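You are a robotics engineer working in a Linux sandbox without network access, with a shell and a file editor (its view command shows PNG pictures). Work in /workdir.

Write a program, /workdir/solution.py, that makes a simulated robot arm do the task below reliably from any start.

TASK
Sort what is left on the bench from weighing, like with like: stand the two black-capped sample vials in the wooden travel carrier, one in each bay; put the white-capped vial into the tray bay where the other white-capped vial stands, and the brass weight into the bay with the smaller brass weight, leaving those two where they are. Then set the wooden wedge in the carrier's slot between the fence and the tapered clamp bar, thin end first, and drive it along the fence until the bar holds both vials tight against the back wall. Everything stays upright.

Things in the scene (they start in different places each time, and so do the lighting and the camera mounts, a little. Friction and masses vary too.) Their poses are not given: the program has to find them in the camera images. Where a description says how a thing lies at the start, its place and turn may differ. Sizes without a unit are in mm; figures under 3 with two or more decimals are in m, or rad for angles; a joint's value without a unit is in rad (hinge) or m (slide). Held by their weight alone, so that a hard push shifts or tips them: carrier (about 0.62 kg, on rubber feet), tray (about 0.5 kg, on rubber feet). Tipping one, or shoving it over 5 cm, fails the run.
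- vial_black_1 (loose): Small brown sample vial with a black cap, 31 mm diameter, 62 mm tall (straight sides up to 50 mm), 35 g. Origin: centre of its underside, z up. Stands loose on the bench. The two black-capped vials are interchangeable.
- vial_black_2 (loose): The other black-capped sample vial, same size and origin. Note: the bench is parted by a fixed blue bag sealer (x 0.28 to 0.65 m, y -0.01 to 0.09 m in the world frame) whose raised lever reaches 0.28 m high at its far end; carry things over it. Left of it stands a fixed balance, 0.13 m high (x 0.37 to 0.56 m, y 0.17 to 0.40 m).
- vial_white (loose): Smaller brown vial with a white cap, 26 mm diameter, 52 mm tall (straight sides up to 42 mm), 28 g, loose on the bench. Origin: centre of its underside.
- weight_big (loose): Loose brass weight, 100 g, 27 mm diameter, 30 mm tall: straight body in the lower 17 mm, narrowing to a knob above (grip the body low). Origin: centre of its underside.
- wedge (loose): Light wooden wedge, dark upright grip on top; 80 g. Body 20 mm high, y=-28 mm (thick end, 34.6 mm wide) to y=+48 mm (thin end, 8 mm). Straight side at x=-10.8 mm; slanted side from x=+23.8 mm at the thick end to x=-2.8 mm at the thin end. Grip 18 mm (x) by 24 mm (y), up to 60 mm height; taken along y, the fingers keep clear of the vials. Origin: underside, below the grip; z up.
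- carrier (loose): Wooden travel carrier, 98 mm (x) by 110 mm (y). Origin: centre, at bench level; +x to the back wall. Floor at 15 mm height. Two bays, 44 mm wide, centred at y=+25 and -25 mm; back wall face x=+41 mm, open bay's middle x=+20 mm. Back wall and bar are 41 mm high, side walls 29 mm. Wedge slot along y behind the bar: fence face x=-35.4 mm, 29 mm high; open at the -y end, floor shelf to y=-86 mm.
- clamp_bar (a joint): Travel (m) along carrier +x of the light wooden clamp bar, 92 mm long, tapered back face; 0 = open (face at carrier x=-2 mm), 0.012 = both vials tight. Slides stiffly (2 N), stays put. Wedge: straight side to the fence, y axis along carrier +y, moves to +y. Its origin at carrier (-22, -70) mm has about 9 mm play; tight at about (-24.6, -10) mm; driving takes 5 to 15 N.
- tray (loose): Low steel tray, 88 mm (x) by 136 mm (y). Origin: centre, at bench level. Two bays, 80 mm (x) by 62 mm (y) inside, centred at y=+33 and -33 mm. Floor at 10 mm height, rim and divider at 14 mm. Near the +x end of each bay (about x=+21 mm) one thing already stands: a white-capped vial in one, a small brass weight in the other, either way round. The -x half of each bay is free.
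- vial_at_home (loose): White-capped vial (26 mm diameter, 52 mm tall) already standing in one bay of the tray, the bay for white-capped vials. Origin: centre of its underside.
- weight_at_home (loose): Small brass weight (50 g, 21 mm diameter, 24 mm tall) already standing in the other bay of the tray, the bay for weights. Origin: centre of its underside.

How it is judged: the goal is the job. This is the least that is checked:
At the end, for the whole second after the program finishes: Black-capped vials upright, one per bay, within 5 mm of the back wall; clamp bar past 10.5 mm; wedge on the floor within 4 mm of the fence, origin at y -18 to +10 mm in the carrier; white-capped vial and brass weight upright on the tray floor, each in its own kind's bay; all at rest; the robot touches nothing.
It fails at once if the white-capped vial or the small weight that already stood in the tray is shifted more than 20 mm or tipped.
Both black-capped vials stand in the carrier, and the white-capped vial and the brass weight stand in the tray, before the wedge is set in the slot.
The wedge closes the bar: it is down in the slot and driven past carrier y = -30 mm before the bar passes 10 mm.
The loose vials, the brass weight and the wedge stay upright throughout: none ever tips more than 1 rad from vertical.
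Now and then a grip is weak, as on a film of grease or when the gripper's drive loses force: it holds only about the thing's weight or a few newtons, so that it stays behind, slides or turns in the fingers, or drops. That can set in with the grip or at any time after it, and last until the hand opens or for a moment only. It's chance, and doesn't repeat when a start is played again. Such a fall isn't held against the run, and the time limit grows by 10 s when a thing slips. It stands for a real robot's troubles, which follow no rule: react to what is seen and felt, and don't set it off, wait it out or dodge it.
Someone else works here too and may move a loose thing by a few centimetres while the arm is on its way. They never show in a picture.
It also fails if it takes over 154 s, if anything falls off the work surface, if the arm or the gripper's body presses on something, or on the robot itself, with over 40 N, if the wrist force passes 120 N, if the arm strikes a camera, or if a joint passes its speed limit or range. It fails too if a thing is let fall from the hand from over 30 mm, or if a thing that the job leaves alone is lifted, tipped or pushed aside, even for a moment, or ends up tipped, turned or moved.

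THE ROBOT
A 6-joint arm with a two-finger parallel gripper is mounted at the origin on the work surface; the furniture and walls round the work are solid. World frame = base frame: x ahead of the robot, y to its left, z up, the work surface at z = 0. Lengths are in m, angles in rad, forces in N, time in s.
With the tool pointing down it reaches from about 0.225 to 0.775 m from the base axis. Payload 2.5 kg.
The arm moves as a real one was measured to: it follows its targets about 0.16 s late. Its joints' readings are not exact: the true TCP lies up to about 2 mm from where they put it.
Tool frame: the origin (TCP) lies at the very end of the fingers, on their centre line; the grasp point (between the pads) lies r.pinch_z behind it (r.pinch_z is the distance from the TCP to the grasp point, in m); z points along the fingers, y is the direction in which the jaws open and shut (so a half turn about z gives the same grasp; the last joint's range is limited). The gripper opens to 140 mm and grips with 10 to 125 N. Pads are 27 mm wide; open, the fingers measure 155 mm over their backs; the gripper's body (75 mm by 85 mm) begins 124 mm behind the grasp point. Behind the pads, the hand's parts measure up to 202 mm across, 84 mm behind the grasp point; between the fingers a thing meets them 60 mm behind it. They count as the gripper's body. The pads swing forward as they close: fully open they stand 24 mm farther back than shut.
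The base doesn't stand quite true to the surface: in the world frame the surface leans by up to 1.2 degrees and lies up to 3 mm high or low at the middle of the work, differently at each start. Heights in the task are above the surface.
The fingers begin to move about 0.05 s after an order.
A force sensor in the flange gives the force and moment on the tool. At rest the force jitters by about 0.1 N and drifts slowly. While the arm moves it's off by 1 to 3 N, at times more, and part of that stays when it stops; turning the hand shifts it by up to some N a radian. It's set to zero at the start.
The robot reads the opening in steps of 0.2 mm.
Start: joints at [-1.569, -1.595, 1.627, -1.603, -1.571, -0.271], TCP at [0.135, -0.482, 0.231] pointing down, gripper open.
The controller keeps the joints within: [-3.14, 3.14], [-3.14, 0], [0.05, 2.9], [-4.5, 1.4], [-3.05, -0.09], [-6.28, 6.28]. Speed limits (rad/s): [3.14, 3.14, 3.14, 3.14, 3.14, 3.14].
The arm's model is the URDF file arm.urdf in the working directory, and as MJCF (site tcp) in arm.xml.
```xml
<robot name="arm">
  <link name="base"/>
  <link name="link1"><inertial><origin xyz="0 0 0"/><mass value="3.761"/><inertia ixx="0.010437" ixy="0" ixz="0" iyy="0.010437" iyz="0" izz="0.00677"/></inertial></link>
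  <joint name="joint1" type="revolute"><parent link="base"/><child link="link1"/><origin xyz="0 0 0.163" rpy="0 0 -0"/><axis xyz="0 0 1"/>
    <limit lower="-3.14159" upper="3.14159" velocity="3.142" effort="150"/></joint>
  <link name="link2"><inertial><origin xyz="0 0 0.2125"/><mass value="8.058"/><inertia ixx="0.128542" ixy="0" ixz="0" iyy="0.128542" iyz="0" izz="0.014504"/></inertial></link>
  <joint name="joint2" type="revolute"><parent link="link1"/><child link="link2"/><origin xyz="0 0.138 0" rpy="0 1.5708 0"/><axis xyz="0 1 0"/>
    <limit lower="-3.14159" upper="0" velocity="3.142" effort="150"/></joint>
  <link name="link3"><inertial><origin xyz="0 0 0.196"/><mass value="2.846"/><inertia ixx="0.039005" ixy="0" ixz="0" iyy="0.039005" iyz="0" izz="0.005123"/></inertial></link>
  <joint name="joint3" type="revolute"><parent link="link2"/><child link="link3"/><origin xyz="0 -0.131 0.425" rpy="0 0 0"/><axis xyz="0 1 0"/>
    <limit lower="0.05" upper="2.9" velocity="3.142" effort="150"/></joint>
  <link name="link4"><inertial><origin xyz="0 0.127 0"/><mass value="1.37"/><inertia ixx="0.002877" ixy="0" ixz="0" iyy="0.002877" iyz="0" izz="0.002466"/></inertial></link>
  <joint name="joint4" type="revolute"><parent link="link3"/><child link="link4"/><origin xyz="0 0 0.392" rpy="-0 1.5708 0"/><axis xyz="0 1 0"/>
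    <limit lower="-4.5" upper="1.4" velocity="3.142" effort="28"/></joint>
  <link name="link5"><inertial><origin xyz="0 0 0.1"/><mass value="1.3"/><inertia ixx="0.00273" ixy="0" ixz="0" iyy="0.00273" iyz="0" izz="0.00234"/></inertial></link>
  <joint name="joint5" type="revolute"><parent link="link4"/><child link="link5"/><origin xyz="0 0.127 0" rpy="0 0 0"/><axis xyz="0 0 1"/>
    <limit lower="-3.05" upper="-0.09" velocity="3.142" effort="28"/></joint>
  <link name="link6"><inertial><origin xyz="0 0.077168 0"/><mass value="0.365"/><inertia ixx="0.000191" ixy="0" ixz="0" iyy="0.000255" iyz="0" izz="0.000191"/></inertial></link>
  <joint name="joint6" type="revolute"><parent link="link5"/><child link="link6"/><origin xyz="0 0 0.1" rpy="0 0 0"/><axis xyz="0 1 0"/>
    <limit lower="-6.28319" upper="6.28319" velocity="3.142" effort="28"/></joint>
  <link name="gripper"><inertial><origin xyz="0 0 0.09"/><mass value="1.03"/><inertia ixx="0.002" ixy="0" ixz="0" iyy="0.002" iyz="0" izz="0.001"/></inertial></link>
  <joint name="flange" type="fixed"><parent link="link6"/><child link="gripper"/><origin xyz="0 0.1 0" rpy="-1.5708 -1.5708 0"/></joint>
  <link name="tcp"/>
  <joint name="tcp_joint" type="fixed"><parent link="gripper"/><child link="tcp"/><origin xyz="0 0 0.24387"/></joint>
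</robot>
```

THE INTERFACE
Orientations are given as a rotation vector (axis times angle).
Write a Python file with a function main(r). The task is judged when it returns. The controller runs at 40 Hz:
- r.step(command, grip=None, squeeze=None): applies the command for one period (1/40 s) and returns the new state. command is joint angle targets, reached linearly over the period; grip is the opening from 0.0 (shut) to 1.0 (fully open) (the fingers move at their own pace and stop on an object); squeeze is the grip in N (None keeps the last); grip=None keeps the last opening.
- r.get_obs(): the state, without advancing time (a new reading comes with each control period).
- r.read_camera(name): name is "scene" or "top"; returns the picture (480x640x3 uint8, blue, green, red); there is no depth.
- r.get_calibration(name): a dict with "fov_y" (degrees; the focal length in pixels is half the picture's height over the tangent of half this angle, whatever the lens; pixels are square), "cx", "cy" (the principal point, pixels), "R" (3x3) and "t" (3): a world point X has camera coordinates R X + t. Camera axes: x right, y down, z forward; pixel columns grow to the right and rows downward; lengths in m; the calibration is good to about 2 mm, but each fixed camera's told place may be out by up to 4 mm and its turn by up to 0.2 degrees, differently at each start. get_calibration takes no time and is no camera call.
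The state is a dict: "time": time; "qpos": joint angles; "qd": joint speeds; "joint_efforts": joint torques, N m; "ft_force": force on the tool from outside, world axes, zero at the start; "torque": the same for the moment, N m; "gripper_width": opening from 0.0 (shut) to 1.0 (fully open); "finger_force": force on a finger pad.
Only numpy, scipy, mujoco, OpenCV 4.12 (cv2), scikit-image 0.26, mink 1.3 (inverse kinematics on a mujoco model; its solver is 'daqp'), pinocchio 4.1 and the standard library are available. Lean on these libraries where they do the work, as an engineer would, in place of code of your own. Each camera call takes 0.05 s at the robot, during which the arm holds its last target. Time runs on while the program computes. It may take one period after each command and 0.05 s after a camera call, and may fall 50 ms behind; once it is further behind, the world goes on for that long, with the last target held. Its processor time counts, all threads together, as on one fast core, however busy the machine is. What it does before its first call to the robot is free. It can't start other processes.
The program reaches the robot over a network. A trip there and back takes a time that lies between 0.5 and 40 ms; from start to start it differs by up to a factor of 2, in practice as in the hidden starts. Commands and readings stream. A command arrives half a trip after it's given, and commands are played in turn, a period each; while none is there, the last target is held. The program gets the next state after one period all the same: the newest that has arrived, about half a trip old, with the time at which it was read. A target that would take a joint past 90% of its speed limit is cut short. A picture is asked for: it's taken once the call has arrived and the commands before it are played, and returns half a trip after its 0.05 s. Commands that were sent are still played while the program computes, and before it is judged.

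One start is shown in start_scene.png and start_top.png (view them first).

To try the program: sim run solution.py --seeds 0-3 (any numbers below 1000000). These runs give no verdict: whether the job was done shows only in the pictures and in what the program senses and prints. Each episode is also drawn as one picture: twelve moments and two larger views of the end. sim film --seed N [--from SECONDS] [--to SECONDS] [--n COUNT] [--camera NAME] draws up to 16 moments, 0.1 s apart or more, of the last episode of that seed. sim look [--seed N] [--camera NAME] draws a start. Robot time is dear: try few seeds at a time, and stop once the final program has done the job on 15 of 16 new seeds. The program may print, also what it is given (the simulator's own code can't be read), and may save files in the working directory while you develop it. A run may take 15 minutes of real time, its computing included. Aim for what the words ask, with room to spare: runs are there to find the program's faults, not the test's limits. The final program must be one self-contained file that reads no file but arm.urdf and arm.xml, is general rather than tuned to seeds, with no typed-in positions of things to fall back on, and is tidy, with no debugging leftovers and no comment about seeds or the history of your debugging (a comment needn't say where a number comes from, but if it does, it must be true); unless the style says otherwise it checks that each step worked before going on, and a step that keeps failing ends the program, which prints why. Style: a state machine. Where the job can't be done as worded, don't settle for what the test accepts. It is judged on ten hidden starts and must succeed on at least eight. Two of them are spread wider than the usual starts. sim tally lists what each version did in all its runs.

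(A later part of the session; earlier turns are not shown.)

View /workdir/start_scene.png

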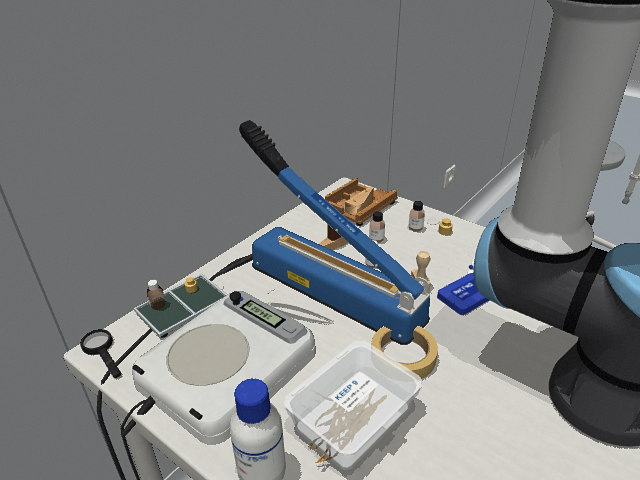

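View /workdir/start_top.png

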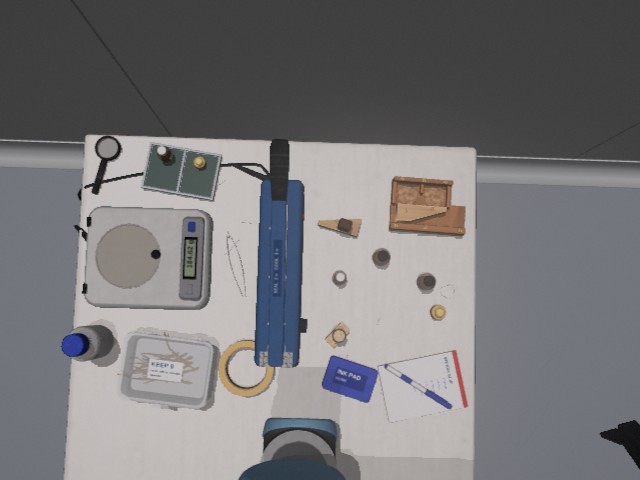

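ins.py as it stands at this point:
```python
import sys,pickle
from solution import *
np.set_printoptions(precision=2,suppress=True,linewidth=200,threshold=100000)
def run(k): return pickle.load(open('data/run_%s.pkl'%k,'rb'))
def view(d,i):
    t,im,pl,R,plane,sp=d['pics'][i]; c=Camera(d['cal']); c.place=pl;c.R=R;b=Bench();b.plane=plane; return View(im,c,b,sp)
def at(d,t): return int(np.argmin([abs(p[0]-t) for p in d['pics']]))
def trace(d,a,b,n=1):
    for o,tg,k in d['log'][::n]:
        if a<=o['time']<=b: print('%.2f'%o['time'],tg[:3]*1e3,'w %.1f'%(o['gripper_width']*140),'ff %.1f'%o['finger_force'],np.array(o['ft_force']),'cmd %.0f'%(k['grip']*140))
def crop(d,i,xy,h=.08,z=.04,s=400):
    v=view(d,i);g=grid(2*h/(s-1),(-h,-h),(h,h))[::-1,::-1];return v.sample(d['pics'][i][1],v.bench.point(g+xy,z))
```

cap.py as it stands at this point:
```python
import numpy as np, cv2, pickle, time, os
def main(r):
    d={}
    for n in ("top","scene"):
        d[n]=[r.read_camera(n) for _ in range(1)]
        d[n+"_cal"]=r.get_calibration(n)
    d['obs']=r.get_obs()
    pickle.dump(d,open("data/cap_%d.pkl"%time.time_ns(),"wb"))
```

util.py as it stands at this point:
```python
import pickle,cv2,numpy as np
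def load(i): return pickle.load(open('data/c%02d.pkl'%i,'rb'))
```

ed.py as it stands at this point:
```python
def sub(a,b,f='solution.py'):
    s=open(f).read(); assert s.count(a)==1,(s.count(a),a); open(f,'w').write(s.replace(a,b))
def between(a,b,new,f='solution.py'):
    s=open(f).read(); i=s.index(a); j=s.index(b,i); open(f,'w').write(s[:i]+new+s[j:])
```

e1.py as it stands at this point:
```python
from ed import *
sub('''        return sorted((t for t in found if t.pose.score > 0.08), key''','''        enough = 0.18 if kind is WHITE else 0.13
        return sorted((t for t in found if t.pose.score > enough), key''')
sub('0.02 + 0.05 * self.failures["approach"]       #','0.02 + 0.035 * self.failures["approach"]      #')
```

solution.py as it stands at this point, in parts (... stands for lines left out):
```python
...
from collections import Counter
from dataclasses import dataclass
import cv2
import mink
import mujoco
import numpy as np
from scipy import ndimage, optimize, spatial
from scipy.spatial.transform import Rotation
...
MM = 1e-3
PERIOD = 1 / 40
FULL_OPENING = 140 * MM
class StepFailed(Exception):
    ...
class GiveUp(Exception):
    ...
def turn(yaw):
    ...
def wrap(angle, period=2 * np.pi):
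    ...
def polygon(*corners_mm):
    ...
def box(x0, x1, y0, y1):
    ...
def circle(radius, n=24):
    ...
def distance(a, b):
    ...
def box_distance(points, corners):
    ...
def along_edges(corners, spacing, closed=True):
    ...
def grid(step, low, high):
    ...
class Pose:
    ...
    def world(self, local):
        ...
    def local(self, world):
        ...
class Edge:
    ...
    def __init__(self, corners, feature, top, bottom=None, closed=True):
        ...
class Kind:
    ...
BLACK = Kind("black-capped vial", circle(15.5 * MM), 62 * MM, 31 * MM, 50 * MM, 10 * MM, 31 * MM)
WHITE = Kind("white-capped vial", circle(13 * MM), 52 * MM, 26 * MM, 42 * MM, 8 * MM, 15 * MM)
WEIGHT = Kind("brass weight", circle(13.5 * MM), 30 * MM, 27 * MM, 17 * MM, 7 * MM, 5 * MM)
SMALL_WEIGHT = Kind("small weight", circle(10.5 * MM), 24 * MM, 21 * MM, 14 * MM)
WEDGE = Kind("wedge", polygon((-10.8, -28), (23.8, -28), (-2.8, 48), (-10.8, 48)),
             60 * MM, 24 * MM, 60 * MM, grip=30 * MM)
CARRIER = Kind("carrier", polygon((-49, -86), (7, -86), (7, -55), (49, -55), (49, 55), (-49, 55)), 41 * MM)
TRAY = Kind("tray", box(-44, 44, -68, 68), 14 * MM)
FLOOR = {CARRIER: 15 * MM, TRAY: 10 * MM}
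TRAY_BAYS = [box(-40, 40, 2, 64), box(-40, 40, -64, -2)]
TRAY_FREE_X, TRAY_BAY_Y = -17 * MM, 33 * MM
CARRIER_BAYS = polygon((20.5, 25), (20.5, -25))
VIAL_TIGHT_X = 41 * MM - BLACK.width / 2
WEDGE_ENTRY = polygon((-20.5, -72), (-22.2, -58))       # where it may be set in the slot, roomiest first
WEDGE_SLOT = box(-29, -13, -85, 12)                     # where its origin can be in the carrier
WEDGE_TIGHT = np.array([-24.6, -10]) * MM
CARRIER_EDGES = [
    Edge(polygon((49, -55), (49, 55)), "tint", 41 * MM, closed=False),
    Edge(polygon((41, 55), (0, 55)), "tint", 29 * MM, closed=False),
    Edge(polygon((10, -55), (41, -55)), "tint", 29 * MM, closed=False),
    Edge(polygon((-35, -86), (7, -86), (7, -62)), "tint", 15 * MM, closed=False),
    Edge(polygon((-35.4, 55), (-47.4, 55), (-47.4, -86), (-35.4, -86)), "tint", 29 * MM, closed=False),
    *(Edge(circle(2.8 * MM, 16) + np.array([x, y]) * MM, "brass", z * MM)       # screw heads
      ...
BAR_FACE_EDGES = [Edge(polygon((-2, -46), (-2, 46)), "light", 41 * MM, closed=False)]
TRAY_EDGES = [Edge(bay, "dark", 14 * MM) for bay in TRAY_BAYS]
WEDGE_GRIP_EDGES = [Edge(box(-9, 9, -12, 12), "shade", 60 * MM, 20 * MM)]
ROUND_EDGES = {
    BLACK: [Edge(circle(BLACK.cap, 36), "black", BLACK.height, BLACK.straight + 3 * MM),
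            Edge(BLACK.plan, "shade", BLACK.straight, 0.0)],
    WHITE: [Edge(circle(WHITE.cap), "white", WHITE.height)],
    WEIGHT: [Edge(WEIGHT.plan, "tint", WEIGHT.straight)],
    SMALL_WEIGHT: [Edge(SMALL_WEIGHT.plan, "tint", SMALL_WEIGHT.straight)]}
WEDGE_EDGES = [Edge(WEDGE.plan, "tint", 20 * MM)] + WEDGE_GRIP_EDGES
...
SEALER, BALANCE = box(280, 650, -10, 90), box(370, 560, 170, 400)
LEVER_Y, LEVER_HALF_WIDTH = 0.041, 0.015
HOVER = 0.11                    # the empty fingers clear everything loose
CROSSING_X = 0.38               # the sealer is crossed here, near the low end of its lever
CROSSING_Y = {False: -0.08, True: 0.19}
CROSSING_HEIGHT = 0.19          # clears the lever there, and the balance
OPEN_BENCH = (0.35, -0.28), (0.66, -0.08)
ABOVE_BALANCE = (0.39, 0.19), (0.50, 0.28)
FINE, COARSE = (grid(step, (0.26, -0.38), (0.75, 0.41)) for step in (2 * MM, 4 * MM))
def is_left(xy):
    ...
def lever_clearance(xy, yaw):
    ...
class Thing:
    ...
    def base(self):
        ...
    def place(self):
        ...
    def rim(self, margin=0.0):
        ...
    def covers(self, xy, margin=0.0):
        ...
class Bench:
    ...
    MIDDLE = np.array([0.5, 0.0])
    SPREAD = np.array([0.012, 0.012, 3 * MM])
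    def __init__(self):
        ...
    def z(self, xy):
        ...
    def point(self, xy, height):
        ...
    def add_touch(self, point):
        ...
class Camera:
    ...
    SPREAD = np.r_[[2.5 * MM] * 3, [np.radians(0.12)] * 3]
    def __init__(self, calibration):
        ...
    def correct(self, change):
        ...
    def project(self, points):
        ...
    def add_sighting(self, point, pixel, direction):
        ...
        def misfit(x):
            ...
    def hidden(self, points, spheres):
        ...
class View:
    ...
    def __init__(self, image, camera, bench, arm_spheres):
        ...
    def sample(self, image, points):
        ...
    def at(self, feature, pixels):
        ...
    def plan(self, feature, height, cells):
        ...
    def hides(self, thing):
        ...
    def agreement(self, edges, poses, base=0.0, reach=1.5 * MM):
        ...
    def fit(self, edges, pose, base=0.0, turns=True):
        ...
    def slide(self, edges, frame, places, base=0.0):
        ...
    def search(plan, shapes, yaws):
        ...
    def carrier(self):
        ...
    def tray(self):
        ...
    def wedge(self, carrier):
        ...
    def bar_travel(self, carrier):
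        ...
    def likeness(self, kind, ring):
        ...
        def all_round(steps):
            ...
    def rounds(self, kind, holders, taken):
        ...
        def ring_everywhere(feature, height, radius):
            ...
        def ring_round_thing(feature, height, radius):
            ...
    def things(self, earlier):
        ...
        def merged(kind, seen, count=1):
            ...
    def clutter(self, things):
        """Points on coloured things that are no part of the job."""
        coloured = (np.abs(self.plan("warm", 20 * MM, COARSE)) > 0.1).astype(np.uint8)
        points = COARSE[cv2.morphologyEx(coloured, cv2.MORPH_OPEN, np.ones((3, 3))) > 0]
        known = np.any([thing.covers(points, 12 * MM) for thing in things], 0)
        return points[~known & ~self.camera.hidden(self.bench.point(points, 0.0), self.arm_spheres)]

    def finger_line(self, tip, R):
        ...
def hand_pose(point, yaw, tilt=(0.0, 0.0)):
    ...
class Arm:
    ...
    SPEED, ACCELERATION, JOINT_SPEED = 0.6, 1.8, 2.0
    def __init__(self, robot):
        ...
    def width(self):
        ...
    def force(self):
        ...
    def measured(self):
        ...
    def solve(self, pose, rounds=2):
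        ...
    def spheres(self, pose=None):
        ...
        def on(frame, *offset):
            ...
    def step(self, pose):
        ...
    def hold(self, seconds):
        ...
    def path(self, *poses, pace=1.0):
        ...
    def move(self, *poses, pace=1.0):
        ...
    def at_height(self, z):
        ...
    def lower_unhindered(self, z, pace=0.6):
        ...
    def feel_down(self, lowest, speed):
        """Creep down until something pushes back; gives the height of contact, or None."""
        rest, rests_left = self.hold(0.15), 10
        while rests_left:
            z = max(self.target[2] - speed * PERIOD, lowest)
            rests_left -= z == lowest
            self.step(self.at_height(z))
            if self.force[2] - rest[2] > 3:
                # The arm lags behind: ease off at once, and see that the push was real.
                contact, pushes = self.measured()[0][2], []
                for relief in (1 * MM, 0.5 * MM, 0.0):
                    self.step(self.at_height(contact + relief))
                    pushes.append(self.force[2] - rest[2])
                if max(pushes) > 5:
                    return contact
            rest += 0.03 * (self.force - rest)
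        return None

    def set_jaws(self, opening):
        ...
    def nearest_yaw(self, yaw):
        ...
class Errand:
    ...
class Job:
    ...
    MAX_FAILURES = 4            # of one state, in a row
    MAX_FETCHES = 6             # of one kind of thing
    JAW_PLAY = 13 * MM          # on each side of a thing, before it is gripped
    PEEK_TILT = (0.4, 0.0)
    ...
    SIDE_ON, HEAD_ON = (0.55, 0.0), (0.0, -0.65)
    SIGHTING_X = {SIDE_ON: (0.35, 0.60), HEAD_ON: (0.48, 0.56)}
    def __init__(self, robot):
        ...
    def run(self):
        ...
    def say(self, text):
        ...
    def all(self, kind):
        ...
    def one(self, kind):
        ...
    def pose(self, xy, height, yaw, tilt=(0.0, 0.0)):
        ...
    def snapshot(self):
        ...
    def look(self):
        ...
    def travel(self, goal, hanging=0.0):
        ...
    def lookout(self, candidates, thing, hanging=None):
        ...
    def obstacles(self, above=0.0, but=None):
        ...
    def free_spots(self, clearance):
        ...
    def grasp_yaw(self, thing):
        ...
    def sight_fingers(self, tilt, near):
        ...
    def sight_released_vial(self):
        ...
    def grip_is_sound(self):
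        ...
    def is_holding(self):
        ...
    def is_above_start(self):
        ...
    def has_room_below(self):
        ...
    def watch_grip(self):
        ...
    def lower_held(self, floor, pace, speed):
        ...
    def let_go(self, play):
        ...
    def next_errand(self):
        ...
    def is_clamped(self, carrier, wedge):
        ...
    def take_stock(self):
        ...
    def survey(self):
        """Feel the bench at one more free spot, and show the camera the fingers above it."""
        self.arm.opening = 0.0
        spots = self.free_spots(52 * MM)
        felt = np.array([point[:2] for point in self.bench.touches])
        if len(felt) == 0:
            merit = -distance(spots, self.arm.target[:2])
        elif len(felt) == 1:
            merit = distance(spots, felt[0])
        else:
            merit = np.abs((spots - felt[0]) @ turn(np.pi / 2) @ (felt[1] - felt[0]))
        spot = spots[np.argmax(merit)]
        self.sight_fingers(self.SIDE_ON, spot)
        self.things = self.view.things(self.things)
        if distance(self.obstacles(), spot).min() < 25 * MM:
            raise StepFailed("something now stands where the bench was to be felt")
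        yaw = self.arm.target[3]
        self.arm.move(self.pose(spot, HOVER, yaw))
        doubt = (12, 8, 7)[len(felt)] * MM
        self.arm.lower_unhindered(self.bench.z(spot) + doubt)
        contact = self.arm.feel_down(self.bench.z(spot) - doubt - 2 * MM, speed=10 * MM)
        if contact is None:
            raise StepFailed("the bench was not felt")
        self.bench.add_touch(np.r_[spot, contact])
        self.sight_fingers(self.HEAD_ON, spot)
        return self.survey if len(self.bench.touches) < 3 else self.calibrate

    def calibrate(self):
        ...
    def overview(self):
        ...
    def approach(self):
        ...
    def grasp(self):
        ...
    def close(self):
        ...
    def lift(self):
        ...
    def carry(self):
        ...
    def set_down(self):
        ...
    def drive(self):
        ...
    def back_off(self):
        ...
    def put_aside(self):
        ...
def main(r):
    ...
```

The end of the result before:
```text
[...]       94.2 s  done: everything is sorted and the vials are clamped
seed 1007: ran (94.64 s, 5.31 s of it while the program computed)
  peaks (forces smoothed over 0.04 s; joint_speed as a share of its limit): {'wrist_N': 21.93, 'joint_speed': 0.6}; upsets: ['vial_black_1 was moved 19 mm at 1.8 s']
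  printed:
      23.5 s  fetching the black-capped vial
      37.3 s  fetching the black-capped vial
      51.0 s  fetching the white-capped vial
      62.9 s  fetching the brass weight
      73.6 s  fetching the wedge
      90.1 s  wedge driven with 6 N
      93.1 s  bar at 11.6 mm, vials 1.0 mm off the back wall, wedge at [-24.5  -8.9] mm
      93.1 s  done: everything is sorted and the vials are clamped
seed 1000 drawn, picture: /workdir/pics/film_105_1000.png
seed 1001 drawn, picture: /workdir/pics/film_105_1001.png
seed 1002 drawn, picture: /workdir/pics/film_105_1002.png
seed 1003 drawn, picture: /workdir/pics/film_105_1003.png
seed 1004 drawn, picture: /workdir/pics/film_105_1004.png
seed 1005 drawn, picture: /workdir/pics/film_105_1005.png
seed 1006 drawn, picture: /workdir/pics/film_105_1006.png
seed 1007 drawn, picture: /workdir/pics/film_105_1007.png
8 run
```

```bash
cd /workdir; sim run solution.py --seeds 1008-1015 | grep -v fetching; sim tally; python3 -c "
from ins import *
import glob
for f in sorted(glob.glob('data/run_*')):
  d=pickle.load(open(f,'rb'));b=view(d,len(d['pics'])-1);p=d['pics'];a=View(p[0][1],b.camera,b.bench,p[0][5]);A=a.things([]);B=b.things([])
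  home=lambda T:[t for t in T if t.kind is TRAY or (t.within and t.within.kind is TRAY and t.place[0]>0)]
  st=lambda v,T:(lambda c:c[box_distance(c,box(290,375,-110,-30))==0].mean(0))(v.clutter(T))
  print([round(float(distance(x.pose.xy,y.pose.xy))*1e3,1) for x,y in zip(home(A),home(B))],'carrier %.1f'%(distance(A[0].pose.xy,B[0].pose.xy)*1e3),'stamp %.1f'%(distance(st(a,A),st(b,B))*1e3))
ims=[]
for s in range(1000,1016):
  im=cv2.imread(glob.glob('pics/film_*_%d.png'%s)[0]);ims.append(cv2.resize(im[795:925,110:470],None,fx=1.35,fy=1.35,interpolation=cv2.INTER_CUBIC))
cv2.imwrite('z.png',np.vstack([np.hstack(ims[i:i+4]) for i in range(0,16,4)]))"
```

View /workdir/z.png

```text
seed 1008: ran (105.84 s, 6.42 s of it while the program computed)
  peaks (forces smoothed over 0.04 s; joint_speed as a share of its limit): {'wrist_N': 26.07, 'joint_speed': 0.58}; upsets: ['vial_black_1 was moved 19 mm at 1.6 s']
  printed:
      27.4 s  lift: the black-capped vial is slipping
      61.1 s  lift: the white-capped vial is slipping
     101.3 s  wedge driven with 5 N
     104.2 s  bar at 12.2 mm, vials 1.4 mm off the back wall, wedge at [-24.2  -9.5] mm
     104.2 s  done: everything is sorted and the vials are clamped
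seed 1009: ran (93.39 s, 4.66 s of it while the program computed)
  peaks (forces smoothed over 0.04 s; joint_speed as a share of its limit): {'wrist_N': 20.62, 'joint_speed': 0.6}; upsets: ['vial_black_1 was moved 32 mm at 1.7 s']
  printed:
      90.0 s  wedge driven with 6 N
      91.8 s  bar at 11.4 mm, vials 0.4 mm off the back wall, wedge at [-24.3 -10. ] mm
      91.8 s  done: everything is sorted and the vials are clamped
seed 1010: ran (31.77 s, 2.8 s of it while the program computed)
  peaks (forces smoothed over 0.04 s; joint_speed as a share of its limit): {'wrist_N': 34.3, 'joint_speed': 0.52}
  printed:
      18.4 s  survey: the hand met something on its way down
      21.4 s  survey: the hand met something on its way down
      24.4 s  survey: the hand met something on its way down
      27.4 s  survey: the hand met something on its way down
      30.5 s  survey: the hand met something on its way down
      30.5 s  giving up: survey keeps failing: the hand met something on its way down
seed 1011: ran (94.5 s, 4.96 s of it while the program computed)
  peaks (forces smoothed over 0.04 s; joint_speed as a share of its limit): {'wrist_N': 33.97, 'joint_speed': 0.55}; upsets: ['vial_black_1 was moved 32 mm at 1.8 s']
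  printed:
      89.9 s  wedge driven with 5 N
      92.8 s  bar at 11.8 mm, vials 0.0 mm off the back wall, wedge at [-24.2  -9.7] mm
      92.8 s  done: everything is sorted and the vials are clamped
seed 1012: ran (101.04 s, 5.67 s of it while the program computed)
  peaks (forces smoothed over 0.04 s; joint_speed as a share of its limit): {'wrist_N': 29.97, 'joint_speed': 0.59}
  printed:
      78.7 s  lift: the wedge is slipping
      97.7 s  wedge driven with 5 N
      99.4 s  bar at 12.2 mm, vials 0.0 mm off the back wall, wedge at [-23.7 -12.8] mm
      99.4 s  done: everything is sorted and the vials are clamped
seed 1013: ran (100.97 s, 5.58 s of it while the program computed)
  peaks (forces smoothed over 0.04 s; joint_speed as a share of its limit): {'wrist_N': 28.13, 'joint_speed': 0.6}; upsets: ['vial_black_1 was moved 30 mm at 1.6 s']
  printed:
      52.0 s  lift: the white-capped vial is slipping
      97.5 s  wedge driven with 6 N
      99.4 s  bar at 11.8 mm, vials 0.0 mm off the back wall, wedge at [-23.5 -10.7] mm
      99.4 s  done: everything is sorted and the vials are clamped
seed 1014: ran (100.69 s, 5.7 s of it while the program computed)
  peaks (forces smoothed over 0.04 s; joint_speed as a share of its limit): {'wrist_N': 23.56, 'joint_speed': 0.58}
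  printed:
      41.2 s  lift: the black-capped vial is slipping
      96.1 s  wedge driven with 6 N
      99.0 s  bar at 11.8 mm, vials 0.3 mm off the back wall, wedge at [-24.5  -9.7] mm
      99.0 s  done: everything is sorted and the vials are clamped
seed 1015: ran (94.81 s, 5.13 s of it while the program computed)
  peaks (forces smoothed over 0.04 s; joint_speed as a share of its limit): {'wrist_N': 24.96, 'joint_speed': 0.6}; upsets: ['vial_black_1 was moved 29 mm at 5.2 s']
  printed:
      90.2 s  wedge driven with 5 N
      93.2 s  bar at 12.0 mm, vials 0.7 mm off the back wall, wedge at [-24.2 -10.2] mm
      93.2 s  done: everything is sorted and the vials are clamped
seed 1008 drawn, picture: /workdir/pics/film_113_1008.png
seed 1009 drawn, picture: /workdir/pics/film_113_1009.png
seed 1010 drawn, picture: /workdir/pics/film_113_1010.png
seed 1011 drawn, picture: /workdir/pics/film_113_1011.png
seed 1012 drawn, picture: /workdir/pics/film_113_1012.png
seed 1013 drawn, picture: /workdir/pics/film_113_1013.png
seed 1014 drawn, picture: /workdir/pics/film_113_1014.png
seed 1015 drawn, picture: /workdir/pics/film_113_1015.png
8 run
version 1, cap.py: 2 runs, on seeds 0-1; peak wrist force 0 N, highest fall 0 mm, largest shift of a thing to be left alone 0 mm
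version 2, cap.py: 24 runs, on seeds 0-23; peak wrist force 0 N, highest fall 0 mm, largest shift of a thing to be left alone 0 mm
version 3, exp1.py: 1 runs, on seeds 0; peak wrist force 75 N, highest fall 0 mm, largest shift of a thing to be left alone 0 mm
version 4, exp2.py: 2 runs, on seeds 3,20; peak wrist force 2 N, highest fall 0 mm, largest shift of a thing to be left alone 0 mm
version 5, dev.py: 2 runs, on seeds 0-1; peak wrist force 35 N, highest fall 0 mm, largest shift of a thing to be left alone 0 mm
version 6, dev.py: 4 runs, on seeds 2-5; peak wrist force 38 N, highest fall 0 mm, largest shift of a thing to be left alone 0 mm
version 7, dev.py: 6 runs, on seeds 6-11; peak wrist force 37 N, highest fall 0 mm, largest shift of a thing to be left alone 0 mm
version 8, cap.py: 48 runs, on seeds 100-147; peak wrist force 0 N, highest fall 0 mm, largest shift of a thing to be left alone 0 mm
version 9, dev.py: 6 runs, on seeds 20,102,105,134,136,138; peak wrist force 29 N, highest fall 0 mm, largest shift of a thing to be left alone 0 mm
version 10, dev_inj.py: 2 runs, on seeds 15-16; peak wrist force 82 N, highest fall 7 mm, largest shift of a thing to be left alone 0 mm
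version 11, solution.py as it stands: 16 runs, on seeds 1000-1015; peak wrist force 34 N, highest fall 0 mm, largest shift of a thing to be left alone 0 mm
[0.0, 0.0, 0.0] carrier 1.8 stamp 0.0
[0.2, 0.0, 0.2] carrier 2.5 stamp 2.7
[0.0, 0.0, 0.2] carrier 3.8 stamp 0.0
[0.0, 0.1, 0.0] carrier 3.1 stamp 0.0
[0.2, 0.0, 0.0] carrier 1.6 stamp 4.3
[0.2, 0.0, 0.0] carrier 2.2 stamp 0.0
[0.0, 0.1, 0.0] carrier 2.2 stamp 0.0
[0.2, 0.0, 0.0] carrier 2.1 stamp 0.0
[0.1, 0.0, 0.0] carrier 3.1 stamp 1.2
[0.0, 0.0, 0.2] carrier 2.2 stamp 0.0
[0.0, 0.1, 0.0] carrier 2.8 stamp 0.0
[0.0, 0.0, 0.0] carrier 2.8 stamp 1.0
[0.0, 0.0, 0.0] carrier 3.3 stamp 0.0
[0.1, 0.0, 0.0] carrier 1.8 stamp 0.2
[0.0, 0.0, 0.0] carrier 2.9 stamp 0.0
[0.0, 0.0, 0.1] carrier 2.7 stamp 0.9
[0.0, 0.0, 0.0] carrier 1.7 stamp 0.8
[0.0, 0.0, 0.0] carrier 0.0 stamp 3.0
[0.0, 0.0, 0.0] carrier 0.0 stamp 0.0
[0.0, 0.0, 0.0] carrier 2.5 stamp 0.2
```

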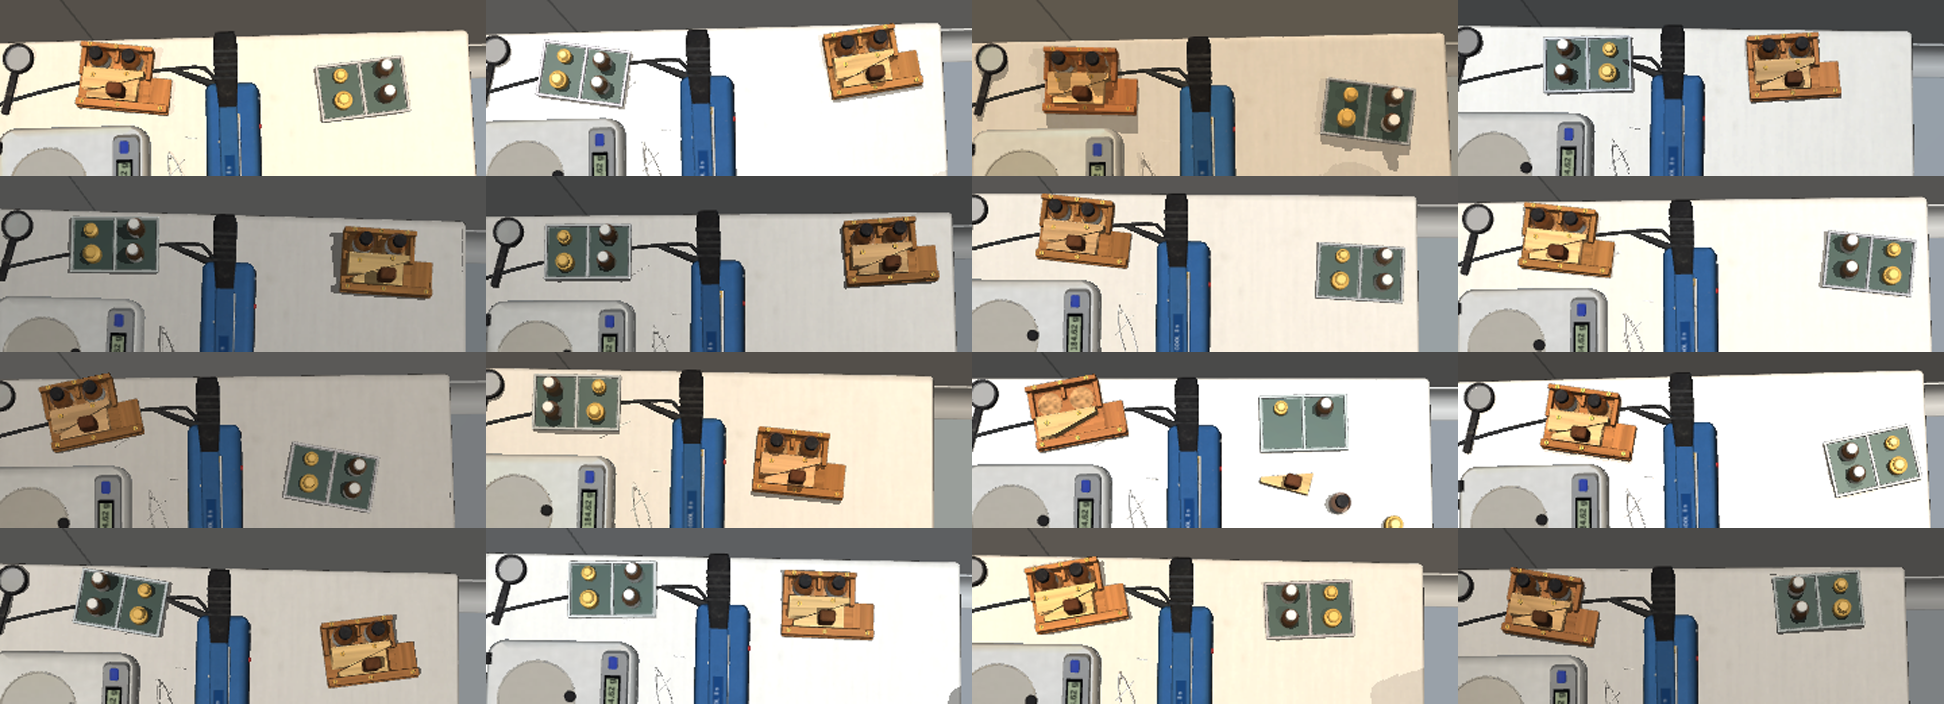

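```bash
cd /workdir; sim film --seed 1010 --from 3.5 --to 18.5 --n 12 --camera top
```

View /workdir/pics/film_113_1010.png

```text
picture: /workdir/pics/part_1_1010.png
```

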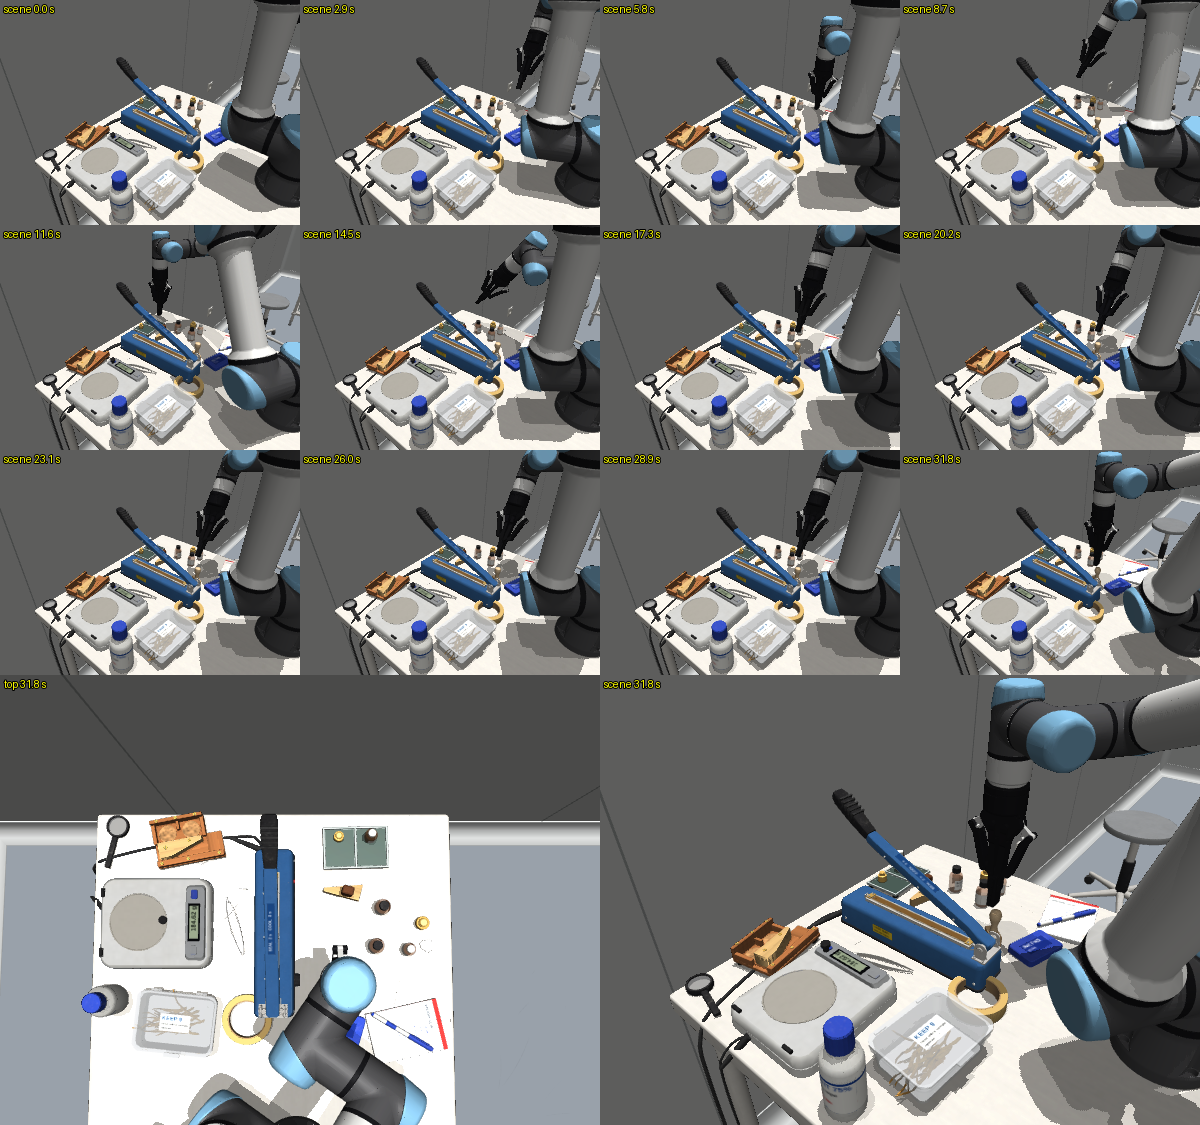

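```bash
cd /workdir; sim run cap.py --seeds 1010 | tail -1; mv data/cap_*.pkl data/c72.pkl; cat > t11.py <<'E'
from ins import *
from util import load
far=np.array([[5.,5,0,.01]]);R=[];tiles=[]
for i in range(73):
    d=load(i); v=View(d['top'][0],Camera(d['top_cal']),Bench(),far);T=v.things([]);c=v.clutter(T)
    st=box_distance(c,box(300,375,-110,-35))==0
    ph=(box_distance(c,box(380,680,-300,-30))==0)
    w=v.plan('warm',.02,COARSE);m=box_distance(COARSE,box(320,355,-90,-55))==0
    R.append((i,st.sum(),ph.sum(),np.median(w[m])*100))
    im=v.sample(d['top'][0],v.bench.point(grid(.002,(.26,-.33),(.7,.02)),.02)).copy()
    for p in c:
        a,b=((p-(.26,-.33))/.002).round().astype(int)
        if 0<=a<im.shape[0] and 0<=b<im.shape[1]: im[a,b]=(255,0,255)
    tiles.append(cv2.resize(im[::-1,::-1],None,fx=2,fy=2,interpolation=0))
R=np.array(R);a=np.argsort(R[:,1])[:5];b=np.argsort(-R[:,2])[:5];print(R[np.argsort(R[:,1])[:14]].T,R[b].T,np.median(R,0))
cv2.imwrite('z.png',np.vstack([np.hstack([tiles[i] for i in k]) for k in (a,b)]))
E
python3 t11.py
```

View /workdir/z.png

```text
1 run
[[72.   45.   46.   20.   10.   70.   62.   17.   67.   26.   49.    6.   56.   15.  ]
 [ 0.    9.   15.   18.   29.   31.   32.   34.   34.   40.   43.   43.   45.   45.  ]
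 [ 0.    0.    0.    0.    0.    0.    0.    0.    0.    0.    0.    0.    0.    0.  ]
 [ 8.06  9.42  9.17 10.06  9.88  9.59 10.28 10.25  9.87 11.27 10.84 10.76  9.89  9.  ]] [[ 0.    1.    2.    3.    4.  ]
 [60.   55.   56.   55.   57.  ]
 [ 0.    0.    0.    0.    0.  ]
 [12.31 11.43 12.07 12.32 14.44]] [36.   54.    0.   11.91]
```

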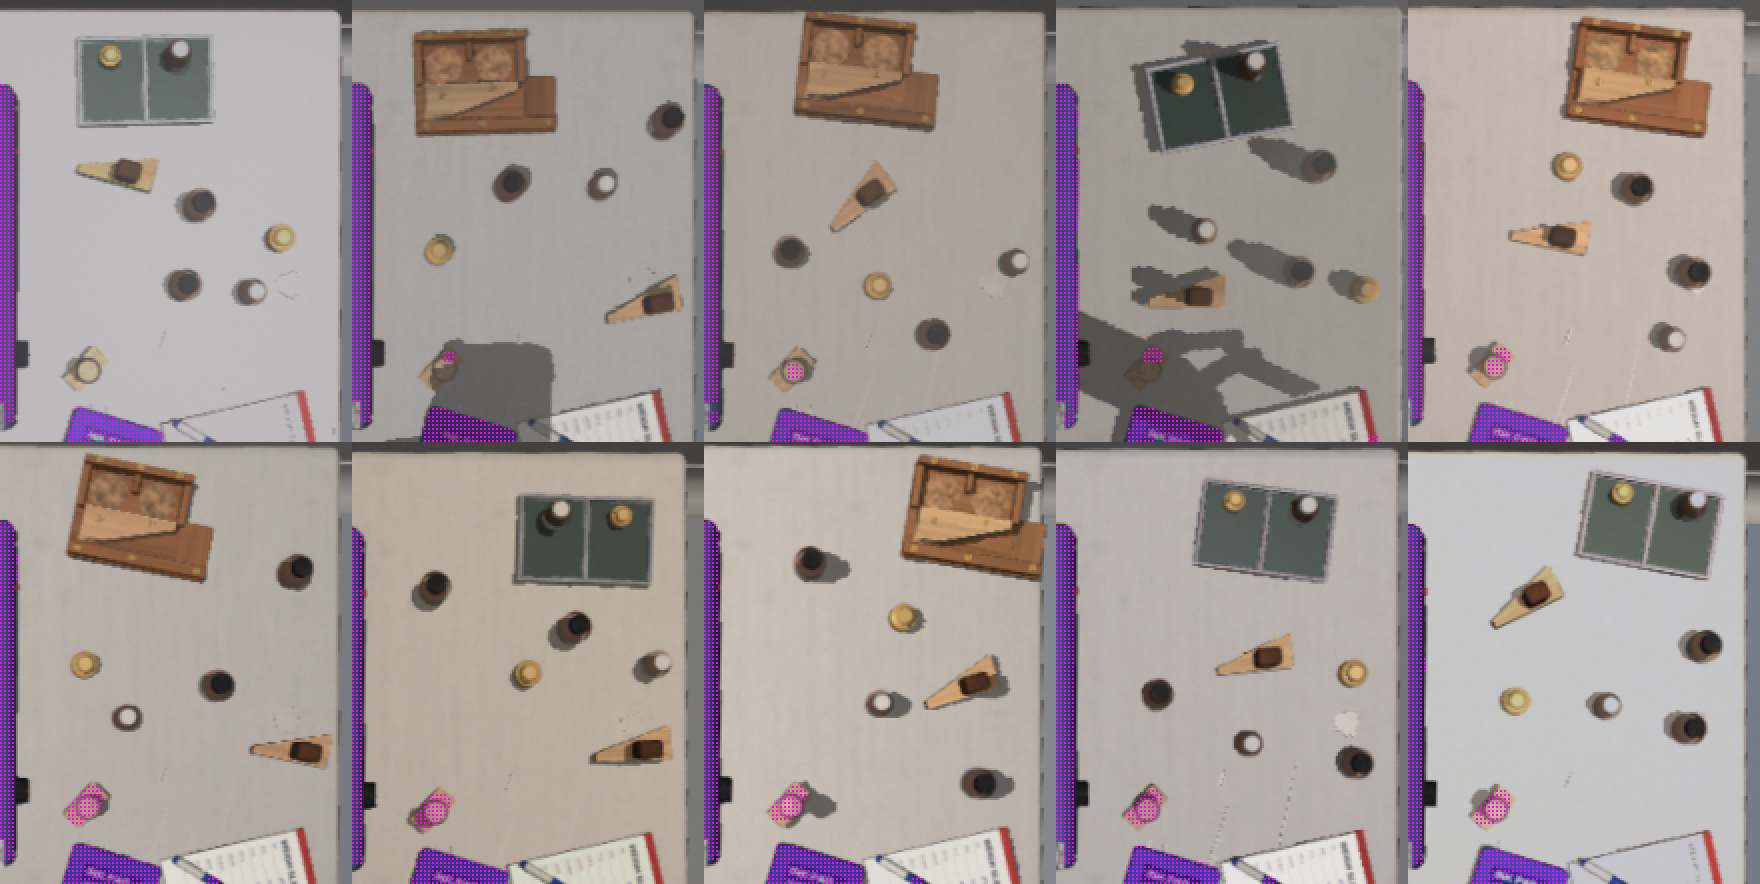

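```bash
cd /workdir; cat > e1.py <<'E'
from ed import *
sub('''(np.abs(self.plan("warm", 20 * MM, COARSE)) > 0.1)''','''(np.abs(self.plan("warm", 20 * MM, COARSE)) > 0.055)''')
sub('''        self.arm.lower_unhindered(self.bench.z(spot) + doubt)
''','''        try:
            self.arm.lower_unhindered(self.bench.z(spot) + doubt)
        except StepFailed:
            self.clutter = np.vstack([self.clutter, spot])      # keep away from there from now on
            raise
''')
sub('''        rest, rests_left = self.hold(0.15), 10
        while rests_left:''','''        rest, periods_at_bottom = self.hold(0.15), 0
        while periods_at_bottom < 10:''')
sub("            rests_left -= z == lowest\n","            periods_at_bottom += z == lowest\n")
E
python3 e1.py; python3 t11.py
```

View /workdir/z.png

```text
[[19.   18.    2.   15.   25.   21.   34.   32.   62.   59.   70.   67.   29.   28.  ]
 [58.   59.   60.   60.   60.   60.   60.   60.   60.   60.   60.   60.   61.   61.  ]
 [ 0.    0.    0.    0.    0.    0.    0.    0.    0.    0.    0.    0.    0.    0.  ]
 [ 7.13 10.25 12.07  9.   12.13 10.87 12.06 12.55 10.28 11.24  9.59  9.87 11.98 11.77]] [[ 0.    1.    2.    3.    4.  ]
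 [64.   63.   60.   61.   74.  ]
 [ 0.    0.    0.    0.    0.  ]
 [12.31 11.43 12.07 12.32 14.44]] [36.   64.    0.   11.91]
```

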